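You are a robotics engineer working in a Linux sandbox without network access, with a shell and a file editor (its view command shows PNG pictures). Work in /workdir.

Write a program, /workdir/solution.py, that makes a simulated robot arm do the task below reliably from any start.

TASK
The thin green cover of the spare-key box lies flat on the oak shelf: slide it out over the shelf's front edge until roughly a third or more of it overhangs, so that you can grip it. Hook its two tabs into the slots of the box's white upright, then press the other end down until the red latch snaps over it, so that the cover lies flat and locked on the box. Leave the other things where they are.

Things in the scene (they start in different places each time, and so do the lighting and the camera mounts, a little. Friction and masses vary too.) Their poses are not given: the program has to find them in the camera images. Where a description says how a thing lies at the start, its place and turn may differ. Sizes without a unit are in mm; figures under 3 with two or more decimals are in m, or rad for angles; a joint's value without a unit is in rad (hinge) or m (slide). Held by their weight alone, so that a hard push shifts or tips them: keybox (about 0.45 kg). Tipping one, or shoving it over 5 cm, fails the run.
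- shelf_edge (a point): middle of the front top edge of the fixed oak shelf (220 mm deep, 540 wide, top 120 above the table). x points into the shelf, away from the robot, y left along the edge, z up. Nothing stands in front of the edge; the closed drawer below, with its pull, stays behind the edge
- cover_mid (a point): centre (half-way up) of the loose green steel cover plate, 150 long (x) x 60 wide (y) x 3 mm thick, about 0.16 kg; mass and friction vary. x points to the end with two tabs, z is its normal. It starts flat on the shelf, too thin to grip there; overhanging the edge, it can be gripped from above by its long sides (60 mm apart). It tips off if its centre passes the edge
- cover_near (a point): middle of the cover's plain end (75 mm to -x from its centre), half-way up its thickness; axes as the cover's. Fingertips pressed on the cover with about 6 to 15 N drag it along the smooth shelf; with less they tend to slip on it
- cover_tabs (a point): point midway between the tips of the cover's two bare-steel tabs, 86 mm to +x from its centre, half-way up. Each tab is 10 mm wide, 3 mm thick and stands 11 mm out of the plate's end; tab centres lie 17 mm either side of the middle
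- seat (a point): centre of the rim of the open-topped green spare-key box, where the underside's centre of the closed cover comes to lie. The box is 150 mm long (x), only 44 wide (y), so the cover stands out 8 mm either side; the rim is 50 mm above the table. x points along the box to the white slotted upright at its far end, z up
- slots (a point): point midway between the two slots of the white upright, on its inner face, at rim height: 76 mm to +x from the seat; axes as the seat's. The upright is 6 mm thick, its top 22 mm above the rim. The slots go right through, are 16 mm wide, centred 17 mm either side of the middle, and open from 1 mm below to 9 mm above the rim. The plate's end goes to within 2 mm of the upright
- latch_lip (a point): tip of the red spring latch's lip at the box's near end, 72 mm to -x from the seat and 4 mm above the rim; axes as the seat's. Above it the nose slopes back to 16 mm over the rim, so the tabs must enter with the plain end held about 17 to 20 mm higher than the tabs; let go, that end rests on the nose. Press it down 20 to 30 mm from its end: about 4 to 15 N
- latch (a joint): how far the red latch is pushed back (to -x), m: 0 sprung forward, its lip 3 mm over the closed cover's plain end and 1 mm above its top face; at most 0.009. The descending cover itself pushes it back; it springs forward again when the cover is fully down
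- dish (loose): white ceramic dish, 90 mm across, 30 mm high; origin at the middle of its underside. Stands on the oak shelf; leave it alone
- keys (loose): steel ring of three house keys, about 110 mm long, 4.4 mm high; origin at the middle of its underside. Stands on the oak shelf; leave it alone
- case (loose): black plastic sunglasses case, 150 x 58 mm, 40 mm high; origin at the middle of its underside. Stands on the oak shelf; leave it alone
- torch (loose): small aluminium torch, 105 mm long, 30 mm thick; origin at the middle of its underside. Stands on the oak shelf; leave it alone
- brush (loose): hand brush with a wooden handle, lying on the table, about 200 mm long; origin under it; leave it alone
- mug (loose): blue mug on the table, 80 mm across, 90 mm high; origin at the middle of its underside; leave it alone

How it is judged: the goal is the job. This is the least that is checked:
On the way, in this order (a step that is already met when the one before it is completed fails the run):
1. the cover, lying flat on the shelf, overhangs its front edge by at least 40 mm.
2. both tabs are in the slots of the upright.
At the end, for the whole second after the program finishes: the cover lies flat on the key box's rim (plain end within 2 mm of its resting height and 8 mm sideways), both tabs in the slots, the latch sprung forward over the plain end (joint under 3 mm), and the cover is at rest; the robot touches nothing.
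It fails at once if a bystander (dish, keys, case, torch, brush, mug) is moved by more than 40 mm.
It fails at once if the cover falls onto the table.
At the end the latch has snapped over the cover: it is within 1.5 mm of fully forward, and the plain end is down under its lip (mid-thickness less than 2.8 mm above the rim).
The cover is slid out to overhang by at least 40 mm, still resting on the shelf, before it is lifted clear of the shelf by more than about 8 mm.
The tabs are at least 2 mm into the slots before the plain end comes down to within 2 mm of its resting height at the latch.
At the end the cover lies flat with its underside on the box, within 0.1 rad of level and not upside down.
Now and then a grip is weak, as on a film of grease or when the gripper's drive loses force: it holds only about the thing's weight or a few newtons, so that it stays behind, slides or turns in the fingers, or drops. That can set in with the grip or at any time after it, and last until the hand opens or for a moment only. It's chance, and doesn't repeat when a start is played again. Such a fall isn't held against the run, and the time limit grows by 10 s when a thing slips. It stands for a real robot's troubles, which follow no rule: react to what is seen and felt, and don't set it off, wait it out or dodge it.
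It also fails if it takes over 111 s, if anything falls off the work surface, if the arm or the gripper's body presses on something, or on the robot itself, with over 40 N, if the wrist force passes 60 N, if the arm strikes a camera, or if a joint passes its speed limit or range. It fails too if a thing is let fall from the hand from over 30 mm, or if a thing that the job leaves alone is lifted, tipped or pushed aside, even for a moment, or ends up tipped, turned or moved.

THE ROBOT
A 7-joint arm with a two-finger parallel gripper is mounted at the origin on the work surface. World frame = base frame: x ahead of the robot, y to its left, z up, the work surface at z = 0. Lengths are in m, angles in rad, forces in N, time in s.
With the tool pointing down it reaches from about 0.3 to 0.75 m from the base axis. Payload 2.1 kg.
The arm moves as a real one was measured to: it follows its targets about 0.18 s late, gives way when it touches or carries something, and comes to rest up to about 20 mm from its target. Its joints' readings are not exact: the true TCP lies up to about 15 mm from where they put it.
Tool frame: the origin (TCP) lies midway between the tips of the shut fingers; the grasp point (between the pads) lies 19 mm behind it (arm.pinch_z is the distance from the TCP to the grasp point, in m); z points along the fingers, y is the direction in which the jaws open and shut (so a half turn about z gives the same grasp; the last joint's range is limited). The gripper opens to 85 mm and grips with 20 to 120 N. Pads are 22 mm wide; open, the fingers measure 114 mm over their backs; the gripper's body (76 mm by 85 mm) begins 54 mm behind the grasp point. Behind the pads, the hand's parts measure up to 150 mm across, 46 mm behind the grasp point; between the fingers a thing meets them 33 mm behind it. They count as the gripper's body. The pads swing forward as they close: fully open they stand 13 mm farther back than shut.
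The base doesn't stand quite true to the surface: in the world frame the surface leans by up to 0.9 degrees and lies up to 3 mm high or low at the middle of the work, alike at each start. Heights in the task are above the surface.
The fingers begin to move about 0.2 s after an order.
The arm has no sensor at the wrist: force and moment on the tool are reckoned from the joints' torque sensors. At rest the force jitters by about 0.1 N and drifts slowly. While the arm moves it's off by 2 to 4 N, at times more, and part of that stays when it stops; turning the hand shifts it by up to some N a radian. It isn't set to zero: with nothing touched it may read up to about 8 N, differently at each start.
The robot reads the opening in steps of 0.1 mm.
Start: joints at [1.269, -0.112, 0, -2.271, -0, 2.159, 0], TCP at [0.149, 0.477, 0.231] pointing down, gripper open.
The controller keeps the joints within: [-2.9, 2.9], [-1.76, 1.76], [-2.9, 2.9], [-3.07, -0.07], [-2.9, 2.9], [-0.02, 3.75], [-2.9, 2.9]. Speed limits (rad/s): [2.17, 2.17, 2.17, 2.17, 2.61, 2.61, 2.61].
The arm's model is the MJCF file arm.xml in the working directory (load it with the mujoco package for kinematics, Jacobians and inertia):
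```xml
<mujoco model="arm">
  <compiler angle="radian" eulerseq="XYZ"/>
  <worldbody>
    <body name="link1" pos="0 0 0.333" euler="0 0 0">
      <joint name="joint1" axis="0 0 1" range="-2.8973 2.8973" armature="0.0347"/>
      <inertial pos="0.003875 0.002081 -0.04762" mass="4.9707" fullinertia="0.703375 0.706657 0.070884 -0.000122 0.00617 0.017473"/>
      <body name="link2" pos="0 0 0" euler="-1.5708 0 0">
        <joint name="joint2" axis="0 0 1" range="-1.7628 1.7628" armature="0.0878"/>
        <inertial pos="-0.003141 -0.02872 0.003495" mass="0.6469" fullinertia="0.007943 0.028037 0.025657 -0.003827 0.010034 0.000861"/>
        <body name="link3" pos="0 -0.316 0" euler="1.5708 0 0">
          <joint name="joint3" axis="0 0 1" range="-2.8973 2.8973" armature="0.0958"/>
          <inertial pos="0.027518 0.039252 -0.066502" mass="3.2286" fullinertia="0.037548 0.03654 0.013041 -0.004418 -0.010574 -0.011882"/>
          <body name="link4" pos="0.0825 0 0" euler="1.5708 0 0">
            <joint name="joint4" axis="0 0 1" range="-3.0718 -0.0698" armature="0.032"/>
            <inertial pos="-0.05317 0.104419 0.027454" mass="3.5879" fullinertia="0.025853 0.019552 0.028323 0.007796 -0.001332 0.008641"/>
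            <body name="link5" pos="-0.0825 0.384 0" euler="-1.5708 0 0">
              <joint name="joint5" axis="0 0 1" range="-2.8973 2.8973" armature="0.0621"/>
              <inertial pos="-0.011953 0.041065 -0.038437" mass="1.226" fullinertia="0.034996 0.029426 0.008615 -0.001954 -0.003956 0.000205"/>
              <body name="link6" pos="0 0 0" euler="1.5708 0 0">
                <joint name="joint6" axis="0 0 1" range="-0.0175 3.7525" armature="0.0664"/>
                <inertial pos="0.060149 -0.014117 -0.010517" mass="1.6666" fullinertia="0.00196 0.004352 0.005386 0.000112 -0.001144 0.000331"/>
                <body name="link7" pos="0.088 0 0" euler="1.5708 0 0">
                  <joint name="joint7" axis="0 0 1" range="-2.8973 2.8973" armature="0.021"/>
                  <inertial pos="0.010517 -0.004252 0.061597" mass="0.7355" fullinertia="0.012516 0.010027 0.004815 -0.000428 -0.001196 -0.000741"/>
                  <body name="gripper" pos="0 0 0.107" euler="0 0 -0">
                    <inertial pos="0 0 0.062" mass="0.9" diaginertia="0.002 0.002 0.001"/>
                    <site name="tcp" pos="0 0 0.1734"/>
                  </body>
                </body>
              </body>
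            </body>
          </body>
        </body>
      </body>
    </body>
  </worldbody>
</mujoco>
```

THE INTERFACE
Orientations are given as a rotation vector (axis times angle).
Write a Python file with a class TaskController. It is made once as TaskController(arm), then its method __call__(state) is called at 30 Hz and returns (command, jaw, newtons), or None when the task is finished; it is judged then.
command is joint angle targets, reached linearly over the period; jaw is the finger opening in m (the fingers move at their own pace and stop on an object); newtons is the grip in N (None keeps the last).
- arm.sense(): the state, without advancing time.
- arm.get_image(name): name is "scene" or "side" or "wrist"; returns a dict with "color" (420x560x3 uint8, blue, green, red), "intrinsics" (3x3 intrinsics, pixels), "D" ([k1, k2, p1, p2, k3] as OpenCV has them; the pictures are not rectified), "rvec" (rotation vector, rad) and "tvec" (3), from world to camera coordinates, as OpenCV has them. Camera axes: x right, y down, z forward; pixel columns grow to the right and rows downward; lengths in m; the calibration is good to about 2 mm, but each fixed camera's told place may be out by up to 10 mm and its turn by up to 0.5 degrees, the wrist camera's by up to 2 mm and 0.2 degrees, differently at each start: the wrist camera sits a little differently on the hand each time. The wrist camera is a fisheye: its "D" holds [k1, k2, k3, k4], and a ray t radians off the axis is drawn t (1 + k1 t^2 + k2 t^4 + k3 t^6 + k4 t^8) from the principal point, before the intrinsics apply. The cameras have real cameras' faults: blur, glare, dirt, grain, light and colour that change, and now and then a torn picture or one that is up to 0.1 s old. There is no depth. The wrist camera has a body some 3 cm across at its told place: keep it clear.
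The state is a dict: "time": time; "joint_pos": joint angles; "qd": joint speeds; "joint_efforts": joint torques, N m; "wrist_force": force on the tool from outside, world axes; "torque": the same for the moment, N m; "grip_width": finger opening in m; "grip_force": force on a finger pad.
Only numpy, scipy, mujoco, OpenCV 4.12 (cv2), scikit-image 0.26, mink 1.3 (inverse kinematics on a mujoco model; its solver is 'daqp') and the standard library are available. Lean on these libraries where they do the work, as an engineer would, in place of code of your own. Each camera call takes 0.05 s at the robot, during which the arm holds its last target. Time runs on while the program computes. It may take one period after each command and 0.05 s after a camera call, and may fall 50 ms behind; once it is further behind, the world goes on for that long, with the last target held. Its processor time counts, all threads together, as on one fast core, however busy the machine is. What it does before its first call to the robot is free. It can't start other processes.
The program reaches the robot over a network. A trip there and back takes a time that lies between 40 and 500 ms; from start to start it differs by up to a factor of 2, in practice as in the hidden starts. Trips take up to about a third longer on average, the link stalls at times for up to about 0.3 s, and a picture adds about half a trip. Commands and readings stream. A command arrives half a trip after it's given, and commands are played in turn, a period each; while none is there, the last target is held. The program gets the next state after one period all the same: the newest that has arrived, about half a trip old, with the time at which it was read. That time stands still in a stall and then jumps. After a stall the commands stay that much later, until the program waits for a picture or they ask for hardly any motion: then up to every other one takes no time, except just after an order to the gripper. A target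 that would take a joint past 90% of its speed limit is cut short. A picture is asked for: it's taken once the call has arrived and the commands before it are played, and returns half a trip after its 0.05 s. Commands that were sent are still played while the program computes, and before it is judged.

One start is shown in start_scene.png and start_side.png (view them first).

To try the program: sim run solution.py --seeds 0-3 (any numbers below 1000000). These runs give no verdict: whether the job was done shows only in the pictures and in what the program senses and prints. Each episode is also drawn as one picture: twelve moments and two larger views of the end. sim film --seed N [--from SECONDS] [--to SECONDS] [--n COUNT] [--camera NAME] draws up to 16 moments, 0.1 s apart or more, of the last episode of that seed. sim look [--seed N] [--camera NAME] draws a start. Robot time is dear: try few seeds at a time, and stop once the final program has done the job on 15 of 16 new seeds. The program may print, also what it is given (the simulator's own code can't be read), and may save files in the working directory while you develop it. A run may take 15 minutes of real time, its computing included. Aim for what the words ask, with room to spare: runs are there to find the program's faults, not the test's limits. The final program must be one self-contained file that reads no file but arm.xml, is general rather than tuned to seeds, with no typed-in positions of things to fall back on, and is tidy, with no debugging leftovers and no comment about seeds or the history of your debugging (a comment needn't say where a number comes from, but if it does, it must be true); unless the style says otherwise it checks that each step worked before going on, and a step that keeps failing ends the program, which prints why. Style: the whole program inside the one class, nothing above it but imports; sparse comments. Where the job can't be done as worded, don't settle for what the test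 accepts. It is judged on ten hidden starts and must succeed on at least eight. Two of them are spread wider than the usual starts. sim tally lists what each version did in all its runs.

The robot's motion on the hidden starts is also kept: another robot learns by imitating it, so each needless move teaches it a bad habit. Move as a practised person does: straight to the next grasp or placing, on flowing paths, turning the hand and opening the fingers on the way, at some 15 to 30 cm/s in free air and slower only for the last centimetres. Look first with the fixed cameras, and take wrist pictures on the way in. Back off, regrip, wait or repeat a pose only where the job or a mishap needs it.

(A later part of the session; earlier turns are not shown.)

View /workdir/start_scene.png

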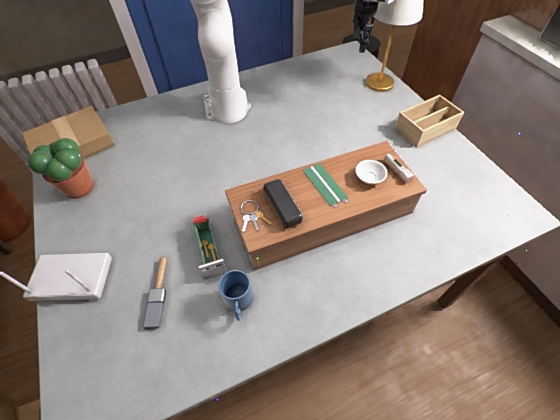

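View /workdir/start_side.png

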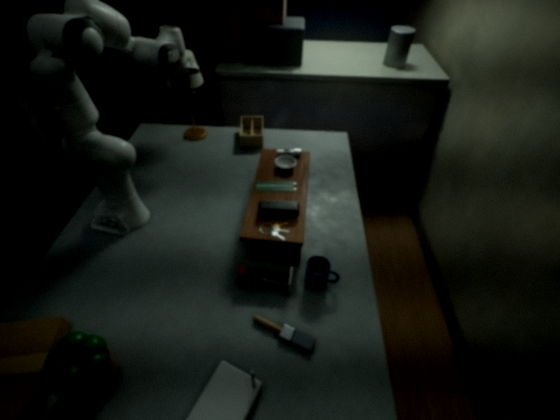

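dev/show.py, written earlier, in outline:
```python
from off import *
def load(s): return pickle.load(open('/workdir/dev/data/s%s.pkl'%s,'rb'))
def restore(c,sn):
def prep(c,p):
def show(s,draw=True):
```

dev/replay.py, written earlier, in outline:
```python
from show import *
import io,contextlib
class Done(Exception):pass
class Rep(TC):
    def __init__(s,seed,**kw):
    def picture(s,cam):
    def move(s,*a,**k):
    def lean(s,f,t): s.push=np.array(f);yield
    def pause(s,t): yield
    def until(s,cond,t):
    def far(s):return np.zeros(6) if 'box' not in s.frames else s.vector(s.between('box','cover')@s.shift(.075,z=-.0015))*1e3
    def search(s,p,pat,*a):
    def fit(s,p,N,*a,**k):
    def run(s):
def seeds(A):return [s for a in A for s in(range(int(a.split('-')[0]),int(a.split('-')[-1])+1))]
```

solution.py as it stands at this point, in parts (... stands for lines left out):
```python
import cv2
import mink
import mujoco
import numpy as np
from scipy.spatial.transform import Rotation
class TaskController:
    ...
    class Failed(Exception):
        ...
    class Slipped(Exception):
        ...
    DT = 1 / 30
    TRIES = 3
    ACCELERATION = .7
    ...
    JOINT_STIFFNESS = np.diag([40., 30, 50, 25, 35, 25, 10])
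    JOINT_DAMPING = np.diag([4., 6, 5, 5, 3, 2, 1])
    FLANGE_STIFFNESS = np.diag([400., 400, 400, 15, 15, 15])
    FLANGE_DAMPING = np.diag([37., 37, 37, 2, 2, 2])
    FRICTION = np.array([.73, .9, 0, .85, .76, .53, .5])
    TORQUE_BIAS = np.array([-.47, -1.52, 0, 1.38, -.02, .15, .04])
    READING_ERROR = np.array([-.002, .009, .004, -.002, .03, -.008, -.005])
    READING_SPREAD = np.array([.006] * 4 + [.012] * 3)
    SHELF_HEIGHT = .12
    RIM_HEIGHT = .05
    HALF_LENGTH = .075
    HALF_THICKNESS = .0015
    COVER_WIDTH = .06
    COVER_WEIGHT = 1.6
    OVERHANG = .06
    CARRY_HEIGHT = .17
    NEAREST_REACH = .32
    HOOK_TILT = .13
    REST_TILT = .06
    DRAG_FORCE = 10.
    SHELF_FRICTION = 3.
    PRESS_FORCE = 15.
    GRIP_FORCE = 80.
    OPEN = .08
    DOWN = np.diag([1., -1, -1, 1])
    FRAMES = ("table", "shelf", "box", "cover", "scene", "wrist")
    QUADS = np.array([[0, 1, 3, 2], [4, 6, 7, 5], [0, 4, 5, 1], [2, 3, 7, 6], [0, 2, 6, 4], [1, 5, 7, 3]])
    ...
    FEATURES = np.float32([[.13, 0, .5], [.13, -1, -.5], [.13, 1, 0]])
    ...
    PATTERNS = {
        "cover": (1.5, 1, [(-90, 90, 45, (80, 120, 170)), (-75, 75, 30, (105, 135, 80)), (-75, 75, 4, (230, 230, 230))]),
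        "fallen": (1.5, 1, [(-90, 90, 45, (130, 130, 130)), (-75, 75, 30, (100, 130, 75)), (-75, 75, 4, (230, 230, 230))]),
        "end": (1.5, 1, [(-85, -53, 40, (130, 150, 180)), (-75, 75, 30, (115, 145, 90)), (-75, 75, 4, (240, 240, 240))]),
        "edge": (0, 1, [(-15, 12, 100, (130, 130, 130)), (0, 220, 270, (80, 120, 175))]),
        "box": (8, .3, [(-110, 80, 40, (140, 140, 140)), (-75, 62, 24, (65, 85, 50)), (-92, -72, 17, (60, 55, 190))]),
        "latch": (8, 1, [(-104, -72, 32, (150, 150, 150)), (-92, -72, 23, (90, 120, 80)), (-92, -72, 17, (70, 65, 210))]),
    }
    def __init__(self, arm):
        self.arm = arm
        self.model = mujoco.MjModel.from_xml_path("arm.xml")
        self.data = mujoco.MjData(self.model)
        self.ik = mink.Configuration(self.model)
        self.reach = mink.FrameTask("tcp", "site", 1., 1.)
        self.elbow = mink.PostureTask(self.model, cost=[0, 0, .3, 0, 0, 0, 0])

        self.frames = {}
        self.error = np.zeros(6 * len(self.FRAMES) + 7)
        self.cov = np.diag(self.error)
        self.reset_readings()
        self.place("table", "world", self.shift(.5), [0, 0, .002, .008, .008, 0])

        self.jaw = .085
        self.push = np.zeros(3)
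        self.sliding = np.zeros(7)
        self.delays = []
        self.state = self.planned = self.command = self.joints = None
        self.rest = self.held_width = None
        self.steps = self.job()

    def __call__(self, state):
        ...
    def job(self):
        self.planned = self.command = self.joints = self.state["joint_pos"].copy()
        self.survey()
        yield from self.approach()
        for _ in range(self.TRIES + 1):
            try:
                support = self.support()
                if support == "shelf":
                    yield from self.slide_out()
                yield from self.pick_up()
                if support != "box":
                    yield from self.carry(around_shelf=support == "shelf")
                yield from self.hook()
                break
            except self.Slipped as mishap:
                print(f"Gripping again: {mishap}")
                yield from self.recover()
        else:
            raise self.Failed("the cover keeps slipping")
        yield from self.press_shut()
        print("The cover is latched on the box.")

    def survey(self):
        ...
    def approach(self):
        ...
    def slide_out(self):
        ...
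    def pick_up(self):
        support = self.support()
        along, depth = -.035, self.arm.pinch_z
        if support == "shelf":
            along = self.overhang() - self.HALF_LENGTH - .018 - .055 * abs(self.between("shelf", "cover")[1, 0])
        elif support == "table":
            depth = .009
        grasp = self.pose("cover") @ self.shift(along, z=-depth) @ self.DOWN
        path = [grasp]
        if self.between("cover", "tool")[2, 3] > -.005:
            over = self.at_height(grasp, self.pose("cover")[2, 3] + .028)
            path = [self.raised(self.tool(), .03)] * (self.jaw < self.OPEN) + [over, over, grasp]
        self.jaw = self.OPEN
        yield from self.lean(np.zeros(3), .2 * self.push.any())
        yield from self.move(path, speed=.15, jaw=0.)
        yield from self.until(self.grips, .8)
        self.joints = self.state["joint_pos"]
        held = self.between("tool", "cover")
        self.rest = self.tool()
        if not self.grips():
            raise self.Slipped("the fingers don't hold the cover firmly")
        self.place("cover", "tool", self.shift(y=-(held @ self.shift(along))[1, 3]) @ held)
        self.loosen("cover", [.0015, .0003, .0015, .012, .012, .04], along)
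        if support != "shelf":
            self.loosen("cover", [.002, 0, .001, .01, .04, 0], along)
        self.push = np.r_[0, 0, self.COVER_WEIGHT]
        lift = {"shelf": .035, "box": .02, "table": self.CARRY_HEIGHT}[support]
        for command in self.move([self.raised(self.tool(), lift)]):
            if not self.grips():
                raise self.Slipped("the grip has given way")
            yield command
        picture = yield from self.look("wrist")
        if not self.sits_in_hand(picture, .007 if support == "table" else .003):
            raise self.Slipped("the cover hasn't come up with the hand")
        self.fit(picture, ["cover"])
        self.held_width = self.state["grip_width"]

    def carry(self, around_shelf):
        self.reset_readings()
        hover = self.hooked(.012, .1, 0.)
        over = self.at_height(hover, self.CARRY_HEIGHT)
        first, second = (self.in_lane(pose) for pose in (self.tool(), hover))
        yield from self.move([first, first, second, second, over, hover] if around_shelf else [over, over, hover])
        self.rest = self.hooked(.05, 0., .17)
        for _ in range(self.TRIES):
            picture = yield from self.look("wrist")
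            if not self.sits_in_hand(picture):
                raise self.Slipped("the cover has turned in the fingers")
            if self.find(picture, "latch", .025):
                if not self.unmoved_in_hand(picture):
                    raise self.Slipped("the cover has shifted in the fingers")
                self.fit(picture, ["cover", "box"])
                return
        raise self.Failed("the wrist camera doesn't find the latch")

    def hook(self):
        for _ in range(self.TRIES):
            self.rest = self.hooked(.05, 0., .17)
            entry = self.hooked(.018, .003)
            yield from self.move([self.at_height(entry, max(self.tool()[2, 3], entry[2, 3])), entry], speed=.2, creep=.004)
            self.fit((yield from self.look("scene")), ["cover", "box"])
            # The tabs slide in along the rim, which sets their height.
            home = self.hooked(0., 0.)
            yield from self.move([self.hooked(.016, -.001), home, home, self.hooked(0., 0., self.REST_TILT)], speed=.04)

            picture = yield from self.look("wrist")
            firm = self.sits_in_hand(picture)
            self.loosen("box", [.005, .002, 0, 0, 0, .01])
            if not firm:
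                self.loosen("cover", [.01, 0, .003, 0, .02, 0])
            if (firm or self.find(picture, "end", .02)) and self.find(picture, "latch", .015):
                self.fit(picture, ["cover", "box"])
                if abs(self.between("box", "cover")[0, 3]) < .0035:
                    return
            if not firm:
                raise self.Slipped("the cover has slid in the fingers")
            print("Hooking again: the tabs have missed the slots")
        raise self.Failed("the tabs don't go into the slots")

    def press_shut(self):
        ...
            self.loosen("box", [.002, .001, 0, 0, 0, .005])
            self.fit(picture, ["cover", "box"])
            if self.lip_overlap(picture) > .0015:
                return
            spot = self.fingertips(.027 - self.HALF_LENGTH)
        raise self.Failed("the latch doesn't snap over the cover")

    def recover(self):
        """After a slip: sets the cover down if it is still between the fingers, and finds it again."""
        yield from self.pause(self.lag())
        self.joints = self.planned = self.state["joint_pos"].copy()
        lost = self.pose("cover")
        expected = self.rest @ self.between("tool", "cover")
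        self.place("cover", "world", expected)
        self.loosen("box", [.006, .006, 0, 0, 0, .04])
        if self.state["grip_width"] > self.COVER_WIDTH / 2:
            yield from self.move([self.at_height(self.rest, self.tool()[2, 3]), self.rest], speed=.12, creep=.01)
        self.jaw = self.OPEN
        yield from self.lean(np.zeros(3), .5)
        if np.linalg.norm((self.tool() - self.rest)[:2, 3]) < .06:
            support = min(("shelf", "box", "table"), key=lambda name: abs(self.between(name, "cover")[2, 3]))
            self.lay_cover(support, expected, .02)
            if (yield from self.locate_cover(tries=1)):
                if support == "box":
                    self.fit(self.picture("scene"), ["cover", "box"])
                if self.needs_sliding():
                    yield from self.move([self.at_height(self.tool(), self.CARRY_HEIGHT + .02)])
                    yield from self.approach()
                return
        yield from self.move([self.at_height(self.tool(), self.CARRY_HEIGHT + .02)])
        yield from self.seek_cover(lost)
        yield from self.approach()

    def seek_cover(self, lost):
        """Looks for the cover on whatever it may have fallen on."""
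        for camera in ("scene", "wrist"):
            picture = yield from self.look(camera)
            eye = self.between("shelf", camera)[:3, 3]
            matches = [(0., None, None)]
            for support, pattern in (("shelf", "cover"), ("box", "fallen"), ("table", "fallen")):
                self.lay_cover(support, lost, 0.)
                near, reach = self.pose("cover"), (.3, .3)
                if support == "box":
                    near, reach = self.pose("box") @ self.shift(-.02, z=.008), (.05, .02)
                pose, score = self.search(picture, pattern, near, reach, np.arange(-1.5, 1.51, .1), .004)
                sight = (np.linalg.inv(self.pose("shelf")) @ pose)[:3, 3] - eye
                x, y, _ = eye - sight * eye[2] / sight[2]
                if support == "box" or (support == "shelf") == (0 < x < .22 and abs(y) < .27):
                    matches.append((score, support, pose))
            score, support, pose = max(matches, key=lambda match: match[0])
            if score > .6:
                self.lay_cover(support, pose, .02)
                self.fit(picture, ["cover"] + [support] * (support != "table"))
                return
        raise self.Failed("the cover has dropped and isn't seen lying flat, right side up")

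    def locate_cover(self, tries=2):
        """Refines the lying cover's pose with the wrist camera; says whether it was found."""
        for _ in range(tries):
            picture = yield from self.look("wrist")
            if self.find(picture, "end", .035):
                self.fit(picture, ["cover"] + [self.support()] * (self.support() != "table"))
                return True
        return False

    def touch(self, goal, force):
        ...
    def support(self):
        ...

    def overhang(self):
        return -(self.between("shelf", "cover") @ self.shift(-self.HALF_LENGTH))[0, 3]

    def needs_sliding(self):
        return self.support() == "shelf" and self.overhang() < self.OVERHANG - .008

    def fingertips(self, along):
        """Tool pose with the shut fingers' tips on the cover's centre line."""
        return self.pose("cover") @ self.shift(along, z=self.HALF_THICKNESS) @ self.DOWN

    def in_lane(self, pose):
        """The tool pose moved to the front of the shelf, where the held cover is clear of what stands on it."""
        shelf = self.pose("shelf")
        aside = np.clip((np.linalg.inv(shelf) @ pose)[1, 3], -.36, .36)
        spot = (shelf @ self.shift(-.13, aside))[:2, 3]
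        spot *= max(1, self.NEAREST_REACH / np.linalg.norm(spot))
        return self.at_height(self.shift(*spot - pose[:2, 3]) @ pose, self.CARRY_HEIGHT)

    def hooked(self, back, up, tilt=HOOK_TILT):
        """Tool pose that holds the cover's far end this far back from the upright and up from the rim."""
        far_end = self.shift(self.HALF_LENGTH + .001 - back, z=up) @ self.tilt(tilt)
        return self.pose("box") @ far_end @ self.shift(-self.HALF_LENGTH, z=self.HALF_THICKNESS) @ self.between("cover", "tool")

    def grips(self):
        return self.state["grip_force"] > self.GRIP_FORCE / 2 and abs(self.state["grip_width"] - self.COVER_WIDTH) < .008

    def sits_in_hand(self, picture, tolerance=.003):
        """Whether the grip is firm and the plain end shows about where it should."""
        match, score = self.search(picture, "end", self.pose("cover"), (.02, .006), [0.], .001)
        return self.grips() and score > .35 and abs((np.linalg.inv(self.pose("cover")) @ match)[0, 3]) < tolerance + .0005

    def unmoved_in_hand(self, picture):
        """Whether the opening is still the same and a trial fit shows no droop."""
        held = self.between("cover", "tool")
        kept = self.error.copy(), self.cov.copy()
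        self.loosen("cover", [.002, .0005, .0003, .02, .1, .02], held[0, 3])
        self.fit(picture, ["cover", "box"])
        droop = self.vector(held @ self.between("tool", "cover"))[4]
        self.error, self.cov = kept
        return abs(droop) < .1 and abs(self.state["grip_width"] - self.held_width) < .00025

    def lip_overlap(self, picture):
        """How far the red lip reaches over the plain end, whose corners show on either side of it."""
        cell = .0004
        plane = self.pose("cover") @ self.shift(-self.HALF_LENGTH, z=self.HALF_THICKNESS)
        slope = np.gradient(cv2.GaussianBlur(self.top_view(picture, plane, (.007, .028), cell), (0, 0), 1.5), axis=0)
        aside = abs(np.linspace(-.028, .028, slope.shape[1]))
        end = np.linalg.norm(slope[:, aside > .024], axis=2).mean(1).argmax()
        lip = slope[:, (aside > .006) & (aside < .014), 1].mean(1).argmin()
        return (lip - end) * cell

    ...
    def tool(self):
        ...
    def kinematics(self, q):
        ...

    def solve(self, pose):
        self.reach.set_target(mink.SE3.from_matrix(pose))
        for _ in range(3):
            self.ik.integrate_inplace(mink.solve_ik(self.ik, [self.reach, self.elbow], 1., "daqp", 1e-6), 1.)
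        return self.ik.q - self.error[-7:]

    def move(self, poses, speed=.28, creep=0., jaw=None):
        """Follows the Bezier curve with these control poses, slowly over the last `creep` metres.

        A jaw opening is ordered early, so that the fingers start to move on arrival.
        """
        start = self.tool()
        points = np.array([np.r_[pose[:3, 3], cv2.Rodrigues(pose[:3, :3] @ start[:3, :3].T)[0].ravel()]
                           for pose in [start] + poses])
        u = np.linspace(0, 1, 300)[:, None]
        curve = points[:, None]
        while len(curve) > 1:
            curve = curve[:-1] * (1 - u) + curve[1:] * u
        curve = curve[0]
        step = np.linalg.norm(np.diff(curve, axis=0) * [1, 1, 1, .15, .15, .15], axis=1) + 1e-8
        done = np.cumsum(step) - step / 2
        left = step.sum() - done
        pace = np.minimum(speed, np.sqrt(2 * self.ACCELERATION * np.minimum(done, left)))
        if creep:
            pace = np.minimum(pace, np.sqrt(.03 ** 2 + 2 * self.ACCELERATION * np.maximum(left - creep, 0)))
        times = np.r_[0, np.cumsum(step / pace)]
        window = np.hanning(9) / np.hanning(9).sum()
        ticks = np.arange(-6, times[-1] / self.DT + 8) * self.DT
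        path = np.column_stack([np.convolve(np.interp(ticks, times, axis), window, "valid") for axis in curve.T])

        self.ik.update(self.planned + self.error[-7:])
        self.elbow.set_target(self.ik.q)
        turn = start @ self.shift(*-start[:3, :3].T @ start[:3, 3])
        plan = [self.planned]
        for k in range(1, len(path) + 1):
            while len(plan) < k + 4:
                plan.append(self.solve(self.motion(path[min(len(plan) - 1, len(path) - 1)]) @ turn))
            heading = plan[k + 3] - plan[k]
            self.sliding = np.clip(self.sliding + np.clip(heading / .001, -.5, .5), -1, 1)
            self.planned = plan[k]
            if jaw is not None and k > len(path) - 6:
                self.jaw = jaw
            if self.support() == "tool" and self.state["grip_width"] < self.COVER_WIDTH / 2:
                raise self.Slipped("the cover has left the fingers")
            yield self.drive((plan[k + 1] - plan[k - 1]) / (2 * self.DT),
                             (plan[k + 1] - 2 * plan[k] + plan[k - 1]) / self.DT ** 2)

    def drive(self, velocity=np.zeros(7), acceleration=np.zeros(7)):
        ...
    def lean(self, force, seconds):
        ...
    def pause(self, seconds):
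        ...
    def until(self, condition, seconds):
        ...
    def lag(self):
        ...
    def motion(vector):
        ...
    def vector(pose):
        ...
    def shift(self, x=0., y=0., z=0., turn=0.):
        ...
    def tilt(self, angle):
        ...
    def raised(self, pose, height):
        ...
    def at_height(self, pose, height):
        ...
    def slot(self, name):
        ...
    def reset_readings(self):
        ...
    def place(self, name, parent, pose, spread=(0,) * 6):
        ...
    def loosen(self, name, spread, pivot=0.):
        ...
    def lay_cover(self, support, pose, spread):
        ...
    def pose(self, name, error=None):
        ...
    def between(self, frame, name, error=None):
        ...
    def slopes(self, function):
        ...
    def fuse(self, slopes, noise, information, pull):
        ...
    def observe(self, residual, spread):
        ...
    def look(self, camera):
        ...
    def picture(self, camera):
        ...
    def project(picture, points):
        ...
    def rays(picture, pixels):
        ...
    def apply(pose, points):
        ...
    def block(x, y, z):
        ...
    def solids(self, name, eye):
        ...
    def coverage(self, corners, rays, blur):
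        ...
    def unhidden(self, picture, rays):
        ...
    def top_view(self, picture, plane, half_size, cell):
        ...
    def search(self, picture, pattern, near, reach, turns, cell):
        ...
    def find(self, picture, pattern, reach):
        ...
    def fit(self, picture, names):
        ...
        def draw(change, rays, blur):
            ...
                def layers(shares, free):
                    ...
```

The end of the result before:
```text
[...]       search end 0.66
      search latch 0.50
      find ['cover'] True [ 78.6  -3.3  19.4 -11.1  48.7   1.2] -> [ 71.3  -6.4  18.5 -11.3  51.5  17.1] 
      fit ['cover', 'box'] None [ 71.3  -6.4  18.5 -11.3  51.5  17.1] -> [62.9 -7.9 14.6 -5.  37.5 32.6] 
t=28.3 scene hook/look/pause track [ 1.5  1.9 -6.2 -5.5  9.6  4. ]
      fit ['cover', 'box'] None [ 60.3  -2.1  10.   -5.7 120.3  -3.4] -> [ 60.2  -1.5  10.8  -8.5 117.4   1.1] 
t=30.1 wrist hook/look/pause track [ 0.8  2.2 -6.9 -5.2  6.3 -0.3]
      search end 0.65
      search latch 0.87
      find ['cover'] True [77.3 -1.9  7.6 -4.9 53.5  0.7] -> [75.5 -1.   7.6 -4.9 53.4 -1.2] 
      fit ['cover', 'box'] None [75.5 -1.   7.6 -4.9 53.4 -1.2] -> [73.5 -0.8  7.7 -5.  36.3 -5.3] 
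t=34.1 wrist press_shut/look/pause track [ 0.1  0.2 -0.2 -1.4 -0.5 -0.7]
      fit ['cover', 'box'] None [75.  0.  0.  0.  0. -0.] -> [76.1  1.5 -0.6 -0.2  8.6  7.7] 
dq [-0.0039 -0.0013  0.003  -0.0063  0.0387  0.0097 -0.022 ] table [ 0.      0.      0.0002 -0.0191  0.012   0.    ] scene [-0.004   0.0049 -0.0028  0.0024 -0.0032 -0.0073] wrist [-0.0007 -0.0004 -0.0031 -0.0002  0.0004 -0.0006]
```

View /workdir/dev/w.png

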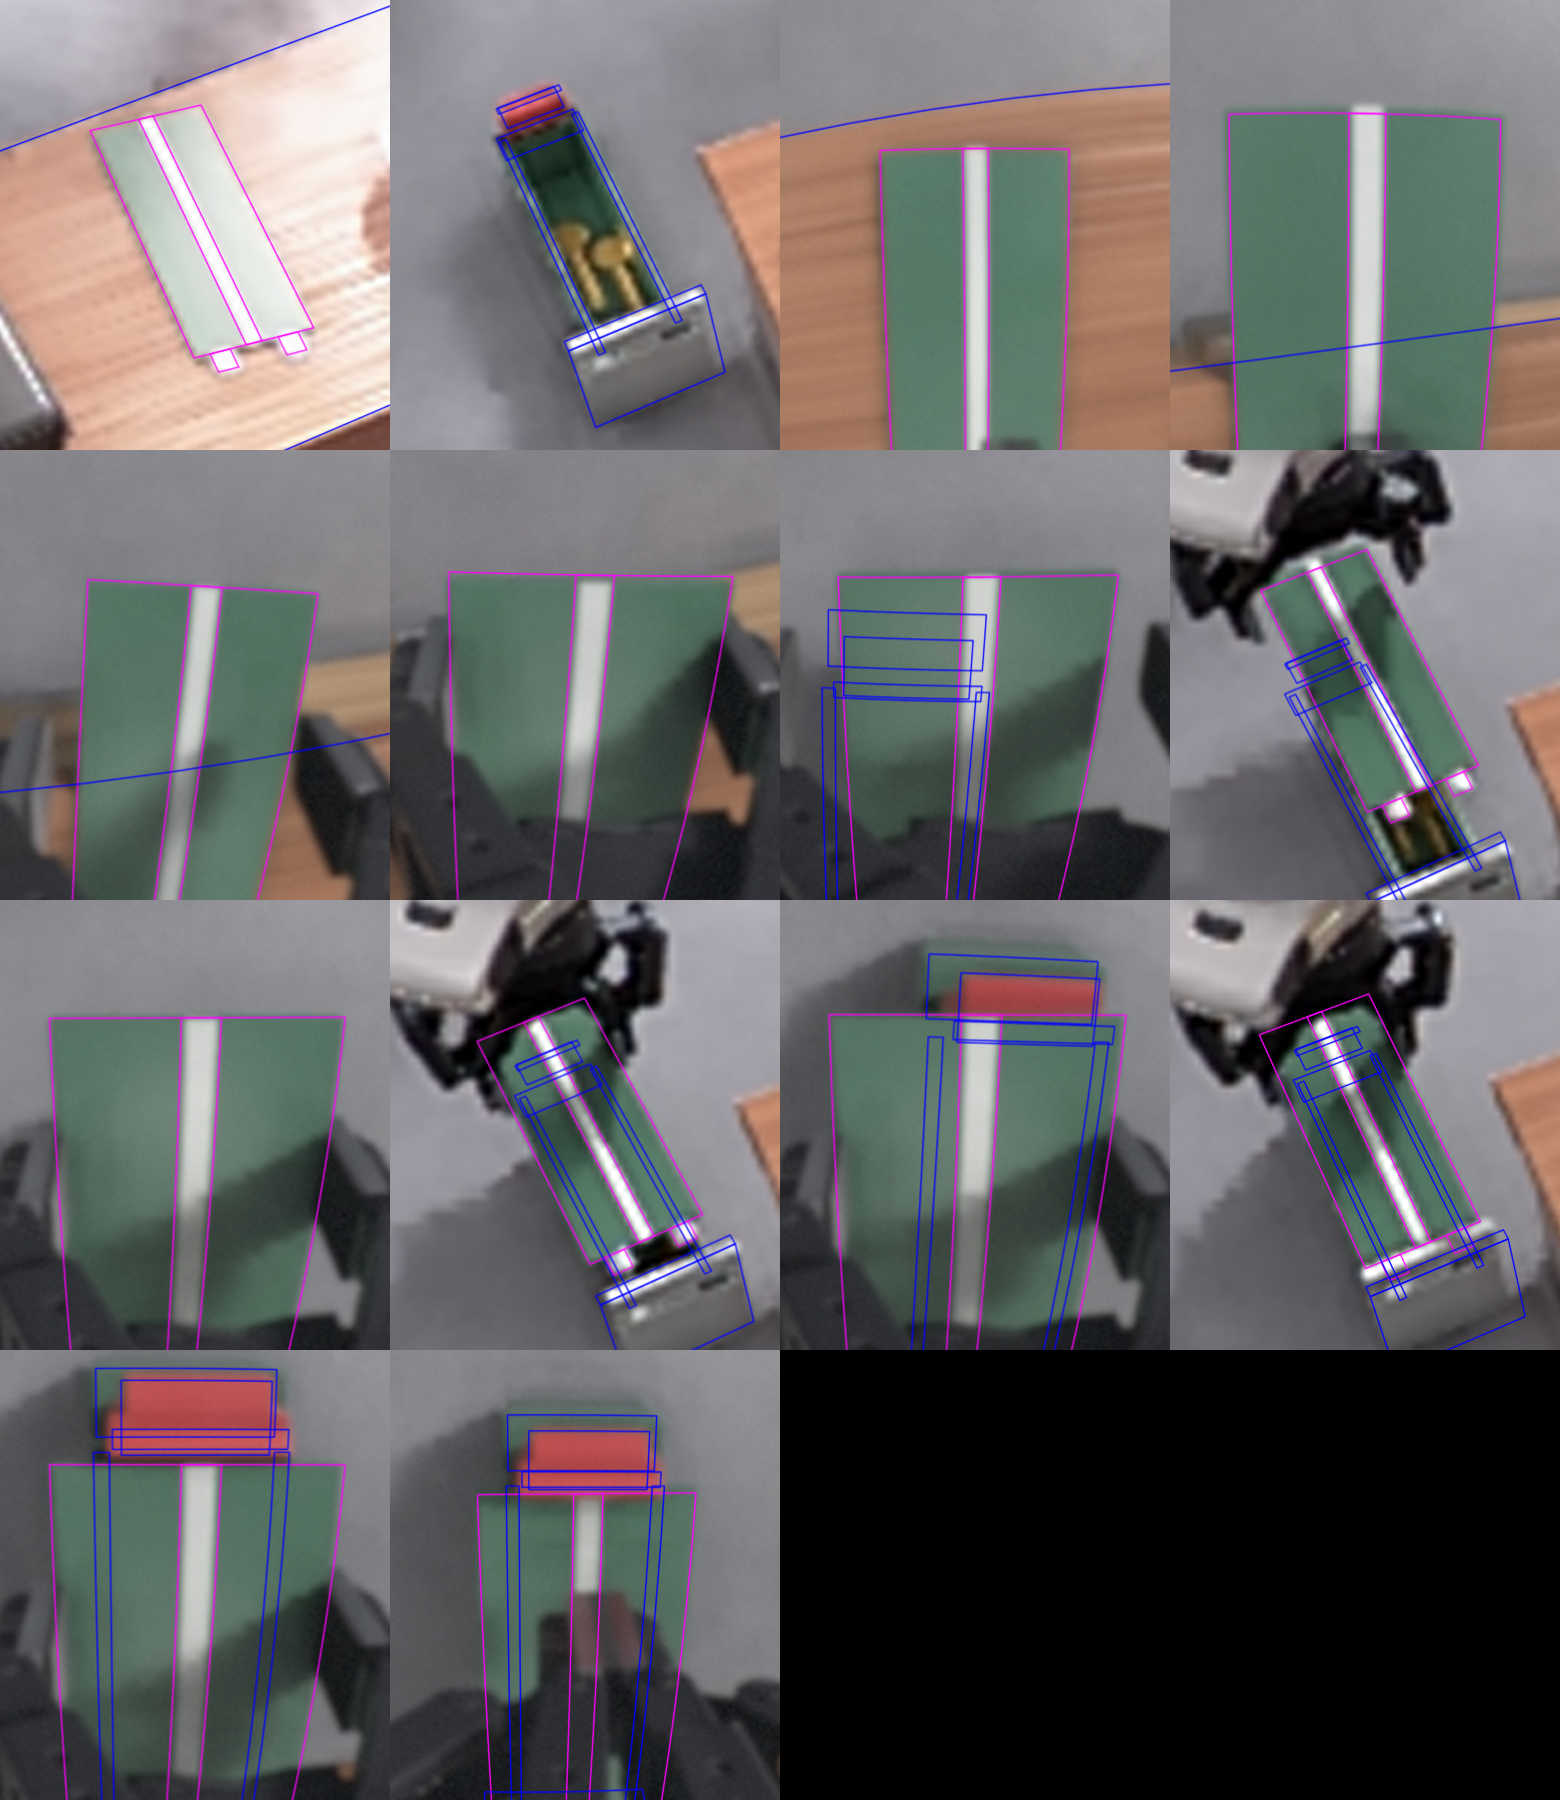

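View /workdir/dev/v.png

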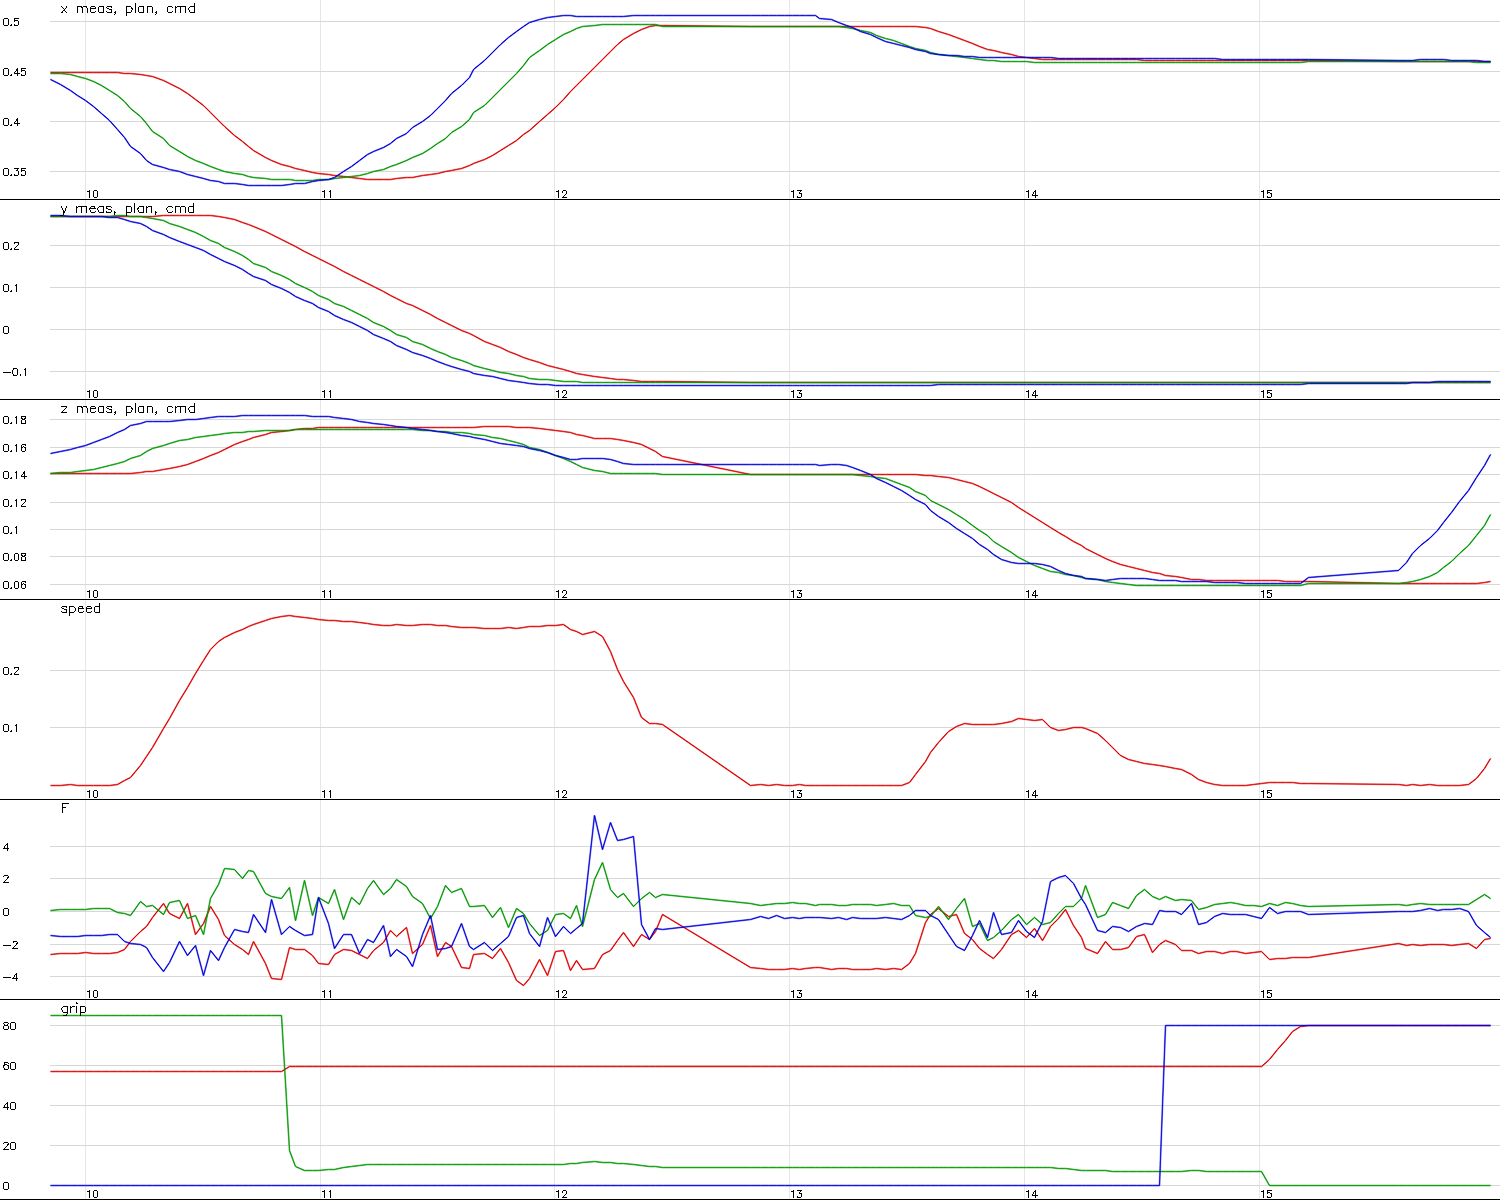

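```bash
cd /workdir/dev && export OMP_NUM_THREADS=1 && cat > gr.py <<'E'
from show import *
from replay import seeds
def g(c,p,pose):
    v=c.top_view(p,pose@c.shift(-.055),(.015,.025),.002);return '%.0f/%.0f'%(np.median(v[...,1]),np.median(v[...,0]))
for s in seeds(sys.argv[1:]):
    log,ev=load(s);c=TC(Fake());o=[]
    for e in ev:
        if e['kind']=='picture':p=prep(c,e['pic']);restore(c,e['after'])
        if e['kind']=='search' and e['pat'] in('end','cover','fallen'):o.append(p['camera'][0]+e['pat'][0]+'%.2f:'%e['r'][1]+g(c,p,e['r'][0]))
    print(s,*o)
P=[pickle.load(open(f,'rb')) for f in glob.glob('/workdir/dev/data/p0_*')]
base=dict(P[0]['scene'],st=P[0]['st']);base['rvec']=np.mean([p['scene']['rvec'] for p in P],0);base['tvec']=np.mean([p['scene']['tvec'] for p in P],0)
class C(TC):
    def search(s,p,pat,*a):
        r=super().search(p,pat,*a)
        if pat=='cover':print(g(s,p,r[0]),end=' ')
        return r
V=[]
for f in sorted(glob.glob('/workdir/dev/looks/s*.png')):
    a=Fake();a.im=dict(base,color=cv2.imread(f));c=C(a);c.state=base['st'];c.survey()
    V.append(np.r_[c.vector(c.pose('cover'))[[0,1,5]],c.vector(c.pose('box'))[[0,1,5]],c.vector(c.pose('shelf'))[5],c.overhang()])
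print();print(np.min(V,0),np.max(V,0))
E
python gr.py 105 119 120 128 130 135 143 146 2-7 10-13 20-22
```

```text
105 sc0.93:-36/59 we0.94:-49/76 we0.91:-46/77 we0.77:-27/54 we0.70:-30/61 we0.87:-41/63 we0.89:-46/64 we0.68:-47/64
119 sc0.76:-20/86 we0.95:-38/60 we0.92:-41/63 we0.89:-41/55 we0.73:-34/53 we0.91:-33/50 we0.92:-36/49 we0.65:-37/51
120 sc0.93:-47/50 we0.73:-15/95 we0.81:-11/96 we0.80:-32/75 we0.77:-44/84 we0.76:-45/85
128 sc0.91:-21/65 we0.96:-42/61 we0.89:-41/59 we0.86:-41/53 we0.67:-28/47 we0.66:-30/47
130 sc0.93:-30/51 we0.96:-34/47 we0.90:-30/43 we0.88:-22/38 we0.73:-20/37 we0.64:-22/37
135 sc0.92:-26/36 we0.95:-33/56 we0.82:-29/54 we0.73:-21/50 we0.56:-18/42 we0.59:-17/41
143 sc0.86:-17/58 we0.85:-31/91 we0.85:-32/91 we0.87:-39/87 we0.74:-48/77 we0.74:-49/75
146 sc0.89:-53/79 we0.96:-42/52 we0.86:-44/53 we0.81:-25/35 we0.81:-21/34 we0.64:-22/36 we0.80:-25/38 we0.85:-29/44 we0.64:-30/45
2 sc0.93:-31/42 we0.96:-35/51 we0.87:-37/62 we0.84:-27/49 we0.31:-4/60 we0.87:-29/49 we0.87:-30/50 we0.67:-31/49
3 sc0.94:-33/48 we0.95:-39/53 we0.91:-38/54 we0.83:-20/35 sc0.66:-16/46 sf0.38:-22/17 sf0.87:-32/38 we0.88:-33/46 we0.87:-33/45 we0.88:-31/43 we0.87:-33/44 we0.74:-29/41 we0.67:-29/42
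4 sc0.95:-38/54 we0.95:-45/61 we0.90:-43/62 we0.81:-30/49 we0.75:-34/49 we0.65:-39/50
5 sc0.93:-39/45 we0.95:-40/55 we0.82:-37/57 we0.79:-21/39 we0.65:-21/32 we0.66:-19/30 we0.66:-19/30 we0.65:-20/31
6 sc0.92:-20/56 we0.95:-42/61 we0.88:-40/56 we0.89:-42/54 we0.76:-38/57 we0.65:-33/52
7 sc0.93:-22/43 we0.95:-49/55 we0.88:-47/56 we0.85:-46/51 we0.75:-35/47 we0.63:-37/47
10 sc0.94:-33/47 we0.96:-43/59 we0.93:-42/60 we0.86:-41/56 we0.70:-23/45 we0.66:-27/48 we0.66:-27/48
11 sc0.95:-28/37 we0.94:-39/68 we0.88:-41/64 we0.76:-23/35 we0.29:-8/59 we0.86:-36/52 we0.86:-38/54 we0.68:-37/54
12 sc0.94:-32/46 we0.95:-36/46 we0.80:-33/59 we0.77:-33/53 we0.75:-29/44 we0.51:-20/28 we0.59:-21/28
13 sc0.94:-42/50 we0.95:-51/64 we0.86:-49/63 we0.82:-29/49 we0.40:-46/59 we0.60:-38/49 we0.48:-3/35 sc0.49:2/74 sf0.31:-23/21 sf0.34:-23/21 wc0.31:2/55 wf0.30:-21/36 wf0.31:-22/33
20 sc0.94:-25/41 we0.96:-34/47 we0.90:-35/49 we0.81:-22/37 we0.64:-19/29 we0.64:-18/29 we0.64:-18/29
21 sc0.89:-25/48 we0.96:-31/49 we0.92:-31/52 we0.78:-19/38 we0.51:-22/34 we0.40:-35/45 sc0.60:-8/31 sf0.26:-9/26 sf0.50:-1/43 we0.71:4/28 we0.27:4/28 we0.28:4/29
22 sc0.75:-5/82 we0.96:-34/42 we0.92:-33/41 we0.91:-29/39 we0.81:-25/40 we0.61:-21/40 we0.88:-23/42 we0.90:-25/42 we0.66:-24/41 we0.65:-27/39
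-26/74 -44/62 -21/45 -45/63 -32/46 -36/59 -36/42 -23/62 -41/54 -34/42 -39/69 -33/43 -26/47 -27/39 -28/36 -39/54 -30/40 -39/48 -50/72 -19/87 -45/49 -30/45 -41/60 -40/60 -44/58 -41/48 -27/75 -23/34 -20/59 -20/36 -29/49 -34/51 -28/43 -38/55 -40/45 -23/37 -34/49 -28/43 -11/52 -28/31 -34/49 -35/51 -22/42 -17/59 -33/48 -52/51 -50/77 -45/60 
[ 0.4661  0.0726 -0.229   0.3675 -0.3861 -0.3347 -0.1403 -0.0321] [ 0.6454  0.2799  0.2097  0.5916 -0.2014  0.1338  0.1262 -0.0106]
```

```bash
cd /workdir && python - <<'E'
s=open('solution.py').read()
def rep(a,b):
    global s
    assert s.count(a)==1,a
    s=s.replace(a,b)
rep("self.rest = self.held_width = None","self.rest = self.overhanging = self.held_width = None")
rep("""        if support == "shelf":
            along = self.overhang()""","""        if support == "shelf":
            self.overhanging = self.pose("cover")
            along = self.overhang()""")
rep("""        for command in self.move([self.raised(self.tool(), lift)]):
            if not self.grips():
                raise self.Slipped("the grip has given way")
            yield command
""","""        yield from self.move([self.raised(self.tool(), lift)], guard=self.grips)
""")
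a=s.index("    def carry(");b=s.index("    def hook(")
s=s[:a]+'''    def carry(self, around_shelf):
        self.rest = self.overhanging @ self.between("cover", "tool")
        hover = self.hooked(.012, .1, 0.)
        over = self.at_height(hover, self.CARRY_HEIGHT)
        first, second = (self.in_lane(pose, self.CARRY_HEIGHT) for pose in (self.tool(), hover))
        path = [first, first, second, second, over, hover] if around_shelf else [over, over, hover]
        yield from self.move(path, guard=self.grip_unchanged)
        for _ in range(self.TRIES):
            picture = yield from self.look("wrist")
            if not (self.grip_unchanged() and self.sits_in_hand(picture)):
                raise self.Slipped("the cover has moved in the fingers")
            if self.find(picture, "latch", .025):
                if self.droop(picture) > .1:
                    raise self.Slipped("the cover droops")
                self.fit(picture, ["cover", "box"])
                return
        raise self.Failed("the wrist camera doesn't find the latch")

'''+s[b:]
rep("""            if not (self.grip_unchanged() and self.sits_in_hand(picture)):
                raise self.Slipped("the cover has moved in the fingers")
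""","""            if not (self.grip_unchanged() and self.sits_in_hand(picture)):
                raise self.Slipped("the cover has moved in the fingers")
            self.reset_readings()
""")
rep("""            yield from self.move([self.at_height(entry, max(self.tool()[2, 3], entry[2, 3])), entry], speed=.2, creep=.004)
""","""            above = self.at_height(entry, max(self.tool()[2, 3], entry[2, 3]))
            yield from self.move([above, entry], speed=.2, creep=.004, guard=self.has_cover)
""")
rep("""            yield from self.move([self.hooked(.016, -.001), home, home, self.hooked(0., 0., self.REST_TILT)], speed=.04)
""","""            path = [self.hooked(.016, -.001), home, home, self.hooked(0., 0., self.REST_TILT)]
            yield from self.move(path, speed=.04, guard=self.has_cover)
""")
rep("yield from self.pause(self.lag())","yield from self.pause(self.lag() + .2)")
rep("""        if self.state["grip_width"] > self.COVER_WIDTH / 2:
            yield from self.move([self.at_height(self.rest, self.tool()[2, 3]), self.rest], speed=.12, creep=.01)
        self.jaw = self.OPEN
        yield from self.lean(np.zeros(3), .5)
        if np.linalg.norm((self.tool() - self.rest)[:2, 3]) < .06:
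""","""        try:
            yield from self.set_down()
        except self.Slipped:
            lost = self.tool() @ np.linalg.inv(self.rest) @ expected
        self.jaw = self.OPEN
        yield from self.lean(np.zeros(3), .5)
        if self.near_rest():
""")
rep("""        lost = self.pose("cover")
        expected""","""        lost = None
        expected""")
a=s.index("    def recover(");b=s.index("    def seek_cover(")
s=s[:a]+'''    def recover(self):
        """After a slip: sets the cover down if it is still between the fingers, and finds it again."""
        yield from self.pause(self.lag() + .2)
        self.joints = self.planned = self.state["joint_pos"].copy()
        held = self.between("tool", "cover")
        self.loosen("box", [.006, .006, 0, 0, 0, .04])
        if self.has_cover():
            yield from self.set_down()
        lost = self.tool() @ held
        self.jaw = self.OPEN
        yield from self.lean(np.zeros(3), .5)
        if self.near_rest():
            self.place("cover", "world", self.rest @ held)
            support = min(("shelf", "box", "table"), key=lambda name: abs(self.between(name, "cover")[2, 3]))
            self.lay_cover(support, self.rest @ held, .02)
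            if (yield from self.locate_cover(tries=1)):
                if support == "box":
                    self.fit(self.picture("scene"), ["cover", "box"])
                if self.needs_sliding():
                    yield from self.rise()
                    yield from self.approach()
                return
        yield from self.rise()
        yield from self.seek_cover(lost)
        yield from self.approach()

    def set_down(self):
        """Lays the cover down at `rest`. It may be hanging, so from afar its tabs land first and are drawn flat."""
        corner = self.at_height(self.rest, self.tool()[2, 3])
        try:
            if not self.near_rest():
                top = self.raised(self.rest @ self.shift(.155), .155)
                first, second = (self.in_lane(pose, top[2, 3]) for pose in (self.tool(), top))
                up = self.at_height(self.tool(), top[2, 3])
                yield from self.move([up, up, first, first, second, second, top], guard=self.has_cover)
                corner = self.raised(self.rest @ self.shift(.04), .1)
            yield from self.move([corner, self.rest], speed=.15, creep=.01, guard=self.has_cover)
        except self.Slipped:
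            print("The cover has dropped on the way back")

    def rise(self):
        yield from self.move([self.at_height(self.tool(), max(self.tool()[2, 3], self.CARRY_HEIGHT + .02))])

'''+s[b:]
rep("if score > .6:","if score > .7:")
rep("""            if self.find(picture, "end", .035):
""","""            if self.find(picture, "end", .035) and self.looks_green(picture):
""")
rep("""    def fingertips(self, along):""","""    def near_rest(self):
        return np.linalg.norm((self.tool() - self.rest)[:2, 3]) < .06

    def fingertips(self, along):""")
rep("def in_lane(self, pose):","def in_lane(self, pose, height):")
rep("@ pose, self.CARRY_HEIGHT)","@ pose, height)")
rep("""    def grips(self):
        return self.state["grip_force"] > self.GRIP_FORCE / 2 and abs(self.state["grip_width"] - self.COVER_WIDTH) < .008
""","""    def has_cover(self):
        return self.state["grip_width"] > self.COVER_WIDTH / 2

    def grips(self):
        return self.state["grip_force"] > self.GRIP_FORCE / 2 and abs(self.state["grip_width"] - self.COVER_WIDTH) < .008

    def grip_unchanged(self):
        return self.grips() and abs(self.state["grip_width"] - self.held_width) < .00025

    def looks_green(self, picture):
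        view = self.top_view(picture, self.pose("cover") @ self.shift(-.055), (.015, .025), .002)
        return np.median(view[..., 1]) < -5
""")
a=s.index("    def unmoved_in_hand");b=s.index("    def lip_overlap")
s=s[:a]+'''    def droop(self, picture):
        """How far the cover has turned between the pads, by a trial fit."""
        held = self.between("cover", "tool")
        kept = self.error.copy(), self.cov.copy()
        self.loosen("cover", [.002, .0005, .0003, .02, .1, .02], held[0, 3])
        self.fit(picture, ["cover", "box"])
        turn = self.vector(held @ self.between("tool", "cover"))[4]
        self.error, self.cov = kept
        return abs(turn)

'''+s[b:]
rep("creep=0., jaw=None):","creep=0., jaw=None, guard=None):")
rep("""        A jaw opening is ordered early, so that the fingers start to move on arrival.
""","""        A jaw opening is ordered early, so that the fingers start to move on arrival.
        The move is broken off as soon as `guard`, a check of the grip, fails.
""")
rep("""            if self.support() == "tool" and self.state["grip_width"] < self.COVER_WIDTH / 2:
                raise self.Slipped("the cover has left the fingers")
""","""            if guard and not guard():
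                raise self.Slipped("the grip has given way")
""")
open('solution.py','w').write(s)
E
sed -n 205,335p solution.py
```

```text

    def carry(self, around_shelf):
        self.rest = self.overhanging @ self.between("cover", "tool")
        hover = self.hooked(.012, .1, 0.)
        over = self.at_height(hover, self.CARRY_HEIGHT)
        first, second = (self.in_lane(pose, self.CARRY_HEIGHT) for pose in (self.tool(), hover))
        path = [first, first, second, second, over, hover] if around_shelf else [over, over, hover]
        yield from self.move(path, guard=self.grip_unchanged)
        for _ in range(self.TRIES):
            picture = yield from self.look("wrist")
            if not (self.grip_unchanged() and self.sits_in_hand(picture)):
                raise self.Slipped("the cover has moved in the fingers")
            self.reset_readings()
            if self.find(picture, "latch", .025):
                if self.droop(picture) > .1:
                    raise self.Slipped("the cover droops")
                self.fit(picture, ["cover", "box"])
                return
        raise self.Failed("the wrist camera doesn't find the latch")

    def hook(self):
        for _ in range(self.TRIES):
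            self.rest = self.hooked(.05, 0., .17)
            entry = self.hooked(.018, .003)
            above = self.at_height(entry, max(self.tool()[2, 3], entry[2, 3]))
            yield from self.move([above, entry], speed=.2, creep=.004, guard=self.has_cover)
            self.fit((yield from self.look("scene")), ["cover", "box"])
            # The tabs slide in along the rim, which sets their height.
            home = self.hooked(0., 0.)
            path = [self.hooked(.016, -.001), home, home, self.hooked(0., 0., self.REST_TILT)]
            yield from self.move(path, speed=.04, guard=self.has_cover)

            picture = yield from self.look("wrist")
            firm = self.sits_in_hand(picture)
            self.loosen("box", [.005, .002, 0, 0, 0, .01])
            if not firm:
                self.loosen("cover", [.01, 0, .003, 0, .02, 0])
            if (firm or self.find(picture, "end", .02)) and self.find(picture, "latch", .015):
                self.fit(picture, ["cover", "box"])
                if abs(self.between("box", "cover")[0, 3]) < .0035:
                    return
            if not firm:
                raise self.Slipped("the cover has slid in the fingers")
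            print("Hooking again: the tabs have missed the slots")
        raise self.Failed("the tabs don't go into the slots")

    def press_shut(self):
        self.place("cover", "box", self.shift(z=self.HALF_THICKNESS), [.002, .003, .0005, .003, .02, .02])
        spot = self.fingertips(.027 - self.HALF_LENGTH)
        self.jaw = self.COVER_WIDTH + .012
        yield from self.lean(np.zeros(3), .35)
        yield from self.move([self.raised(self.tool(), .025), self.raised(spot, .018)], speed=.15, jaw=0.)
        yield from self.pause(.3)
        for attempt in range(self.TRIES):
            # A plain end that sticks on top of the nose has to be nudged towards the upright.
            yield from self.touch(spot, 3 * attempt * self.pose("box")[:3, 0] - [0, 0, self.PRESS_FORCE + 2 * attempt])
            yield from self.pause(.15)
            yield from self.lean(np.zeros(3), .2)
            yield from self.move([self.raised(spot, .03)], speed=.15)
            picture = yield from self.look("wrist")
            self.loosen("box", [.002, .001, 0, 0, 0, .005])
            self.fit(picture, ["cover", "box"])
            if self.lip_overlap(picture) > .0015:
                return
            spot = self.fingertips(.027 - self.HALF_LENGTH)
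        raise self.Failed("the latch doesn't snap over the cover")

    def recover(self):
        """After a slip: sets the cover down if it is still between the fingers, and finds it again."""
        yield from self.pause(self.lag() + .2)
        self.joints = self.planned = self.state["joint_pos"].copy()
        held = self.between("tool", "cover")
        self.loosen("box", [.006, .006, 0, 0, 0, .04])
        if self.has_cover():
            yield from self.set_down()
        lost = self.tool() @ held
        self.jaw = self.OPEN
        yield from self.lean(np.zeros(3), .5)
        if self.near_rest():
            self.place("cover", "world", self.rest @ held)
            support = min(("shelf", "box", "table"), key=lambda name: abs(self.between(name, "cover")[2, 3]))
            self.lay_cover(support, self.rest @ held, .02)
            if (yield from self.locate_cover(tries=1)):
                if support == "box":
                    self.fit(self.picture("scene"), ["cover", "box"])
                if self.needs_sliding():
                    yield from self.rise()
                    yield from self.approach()
                return
        yield from self.rise()
        yield from self.seek_cover(lost)
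        yield from self.approach()

    def set_down(self):
        """Lays the cover down at `rest`. It may be hanging, so from afar its tabs land first and are drawn flat."""
        corner = self.at_height(self.rest, self.tool()[2, 3])
        try:
            if not self.near_rest():
                top = self.raised(self.rest @ self.shift(.155), .155)
                first, second = (self.in_lane(pose, top[2, 3]) for pose in (self.tool(), top))
                up = self.at_height(self.tool(), top[2, 3])
                yield from self.move([up, up, first, first, second, second, top], guard=self.has_cover)
                corner = self.raised(self.rest @ self.shift(.04), .1)
            yield from self.move([corner, self.rest], speed=.15, creep=.01, guard=self.has_cover)
        except self.Slipped:
            print("The cover has dropped on the way back")

    def rise(self):
        yield from self.move([self.at_height(self.tool(), max(self.tool()[2, 3], self.CARRY_HEIGHT + .02))])

    def seek_cover(self, lost):
        """Looks for the cover on whatever it may have fallen on."""
        for camera in ("scene", "wrist"):
            picture = yield from self.look(camera)
            eye = self.between("shelf", camera)[:3, 3]
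            matches = [(0., None, None)]
            for support, pattern in (("shelf", "cover"), ("box", "fallen"), ("table", "fallen")):
                self.lay_cover(support, lost, 0.)
                near, reach = self.pose("cover"), (.3, .3)
                if support == "box":
                    near, reach = self.pose("box") @ self.shift(-.02, z=.008), (.05, .02)
                pose, score = self.search(picture, pattern, near, reach, np.arange(-1.5, 1.51, .1), .004)
                sight = (np.linalg.inv(self.pose("shelf")) @ pose)[:3, 3] - eye
                x, y, _ = eye - sight * eye[2] / sight[2]
                if support == "box" or (support == "shelf") == (0 < x < .22 and abs(y) < .27):
                    matches.append((score, support, pose))
            score, support, pose = max(matches, key=lambda match: match[0])
            if score > .7:
                self.lay_cover(support, pose, .02)
                self.fit(picture, ["cover"] + [support] * (support != "table"))
                return
```

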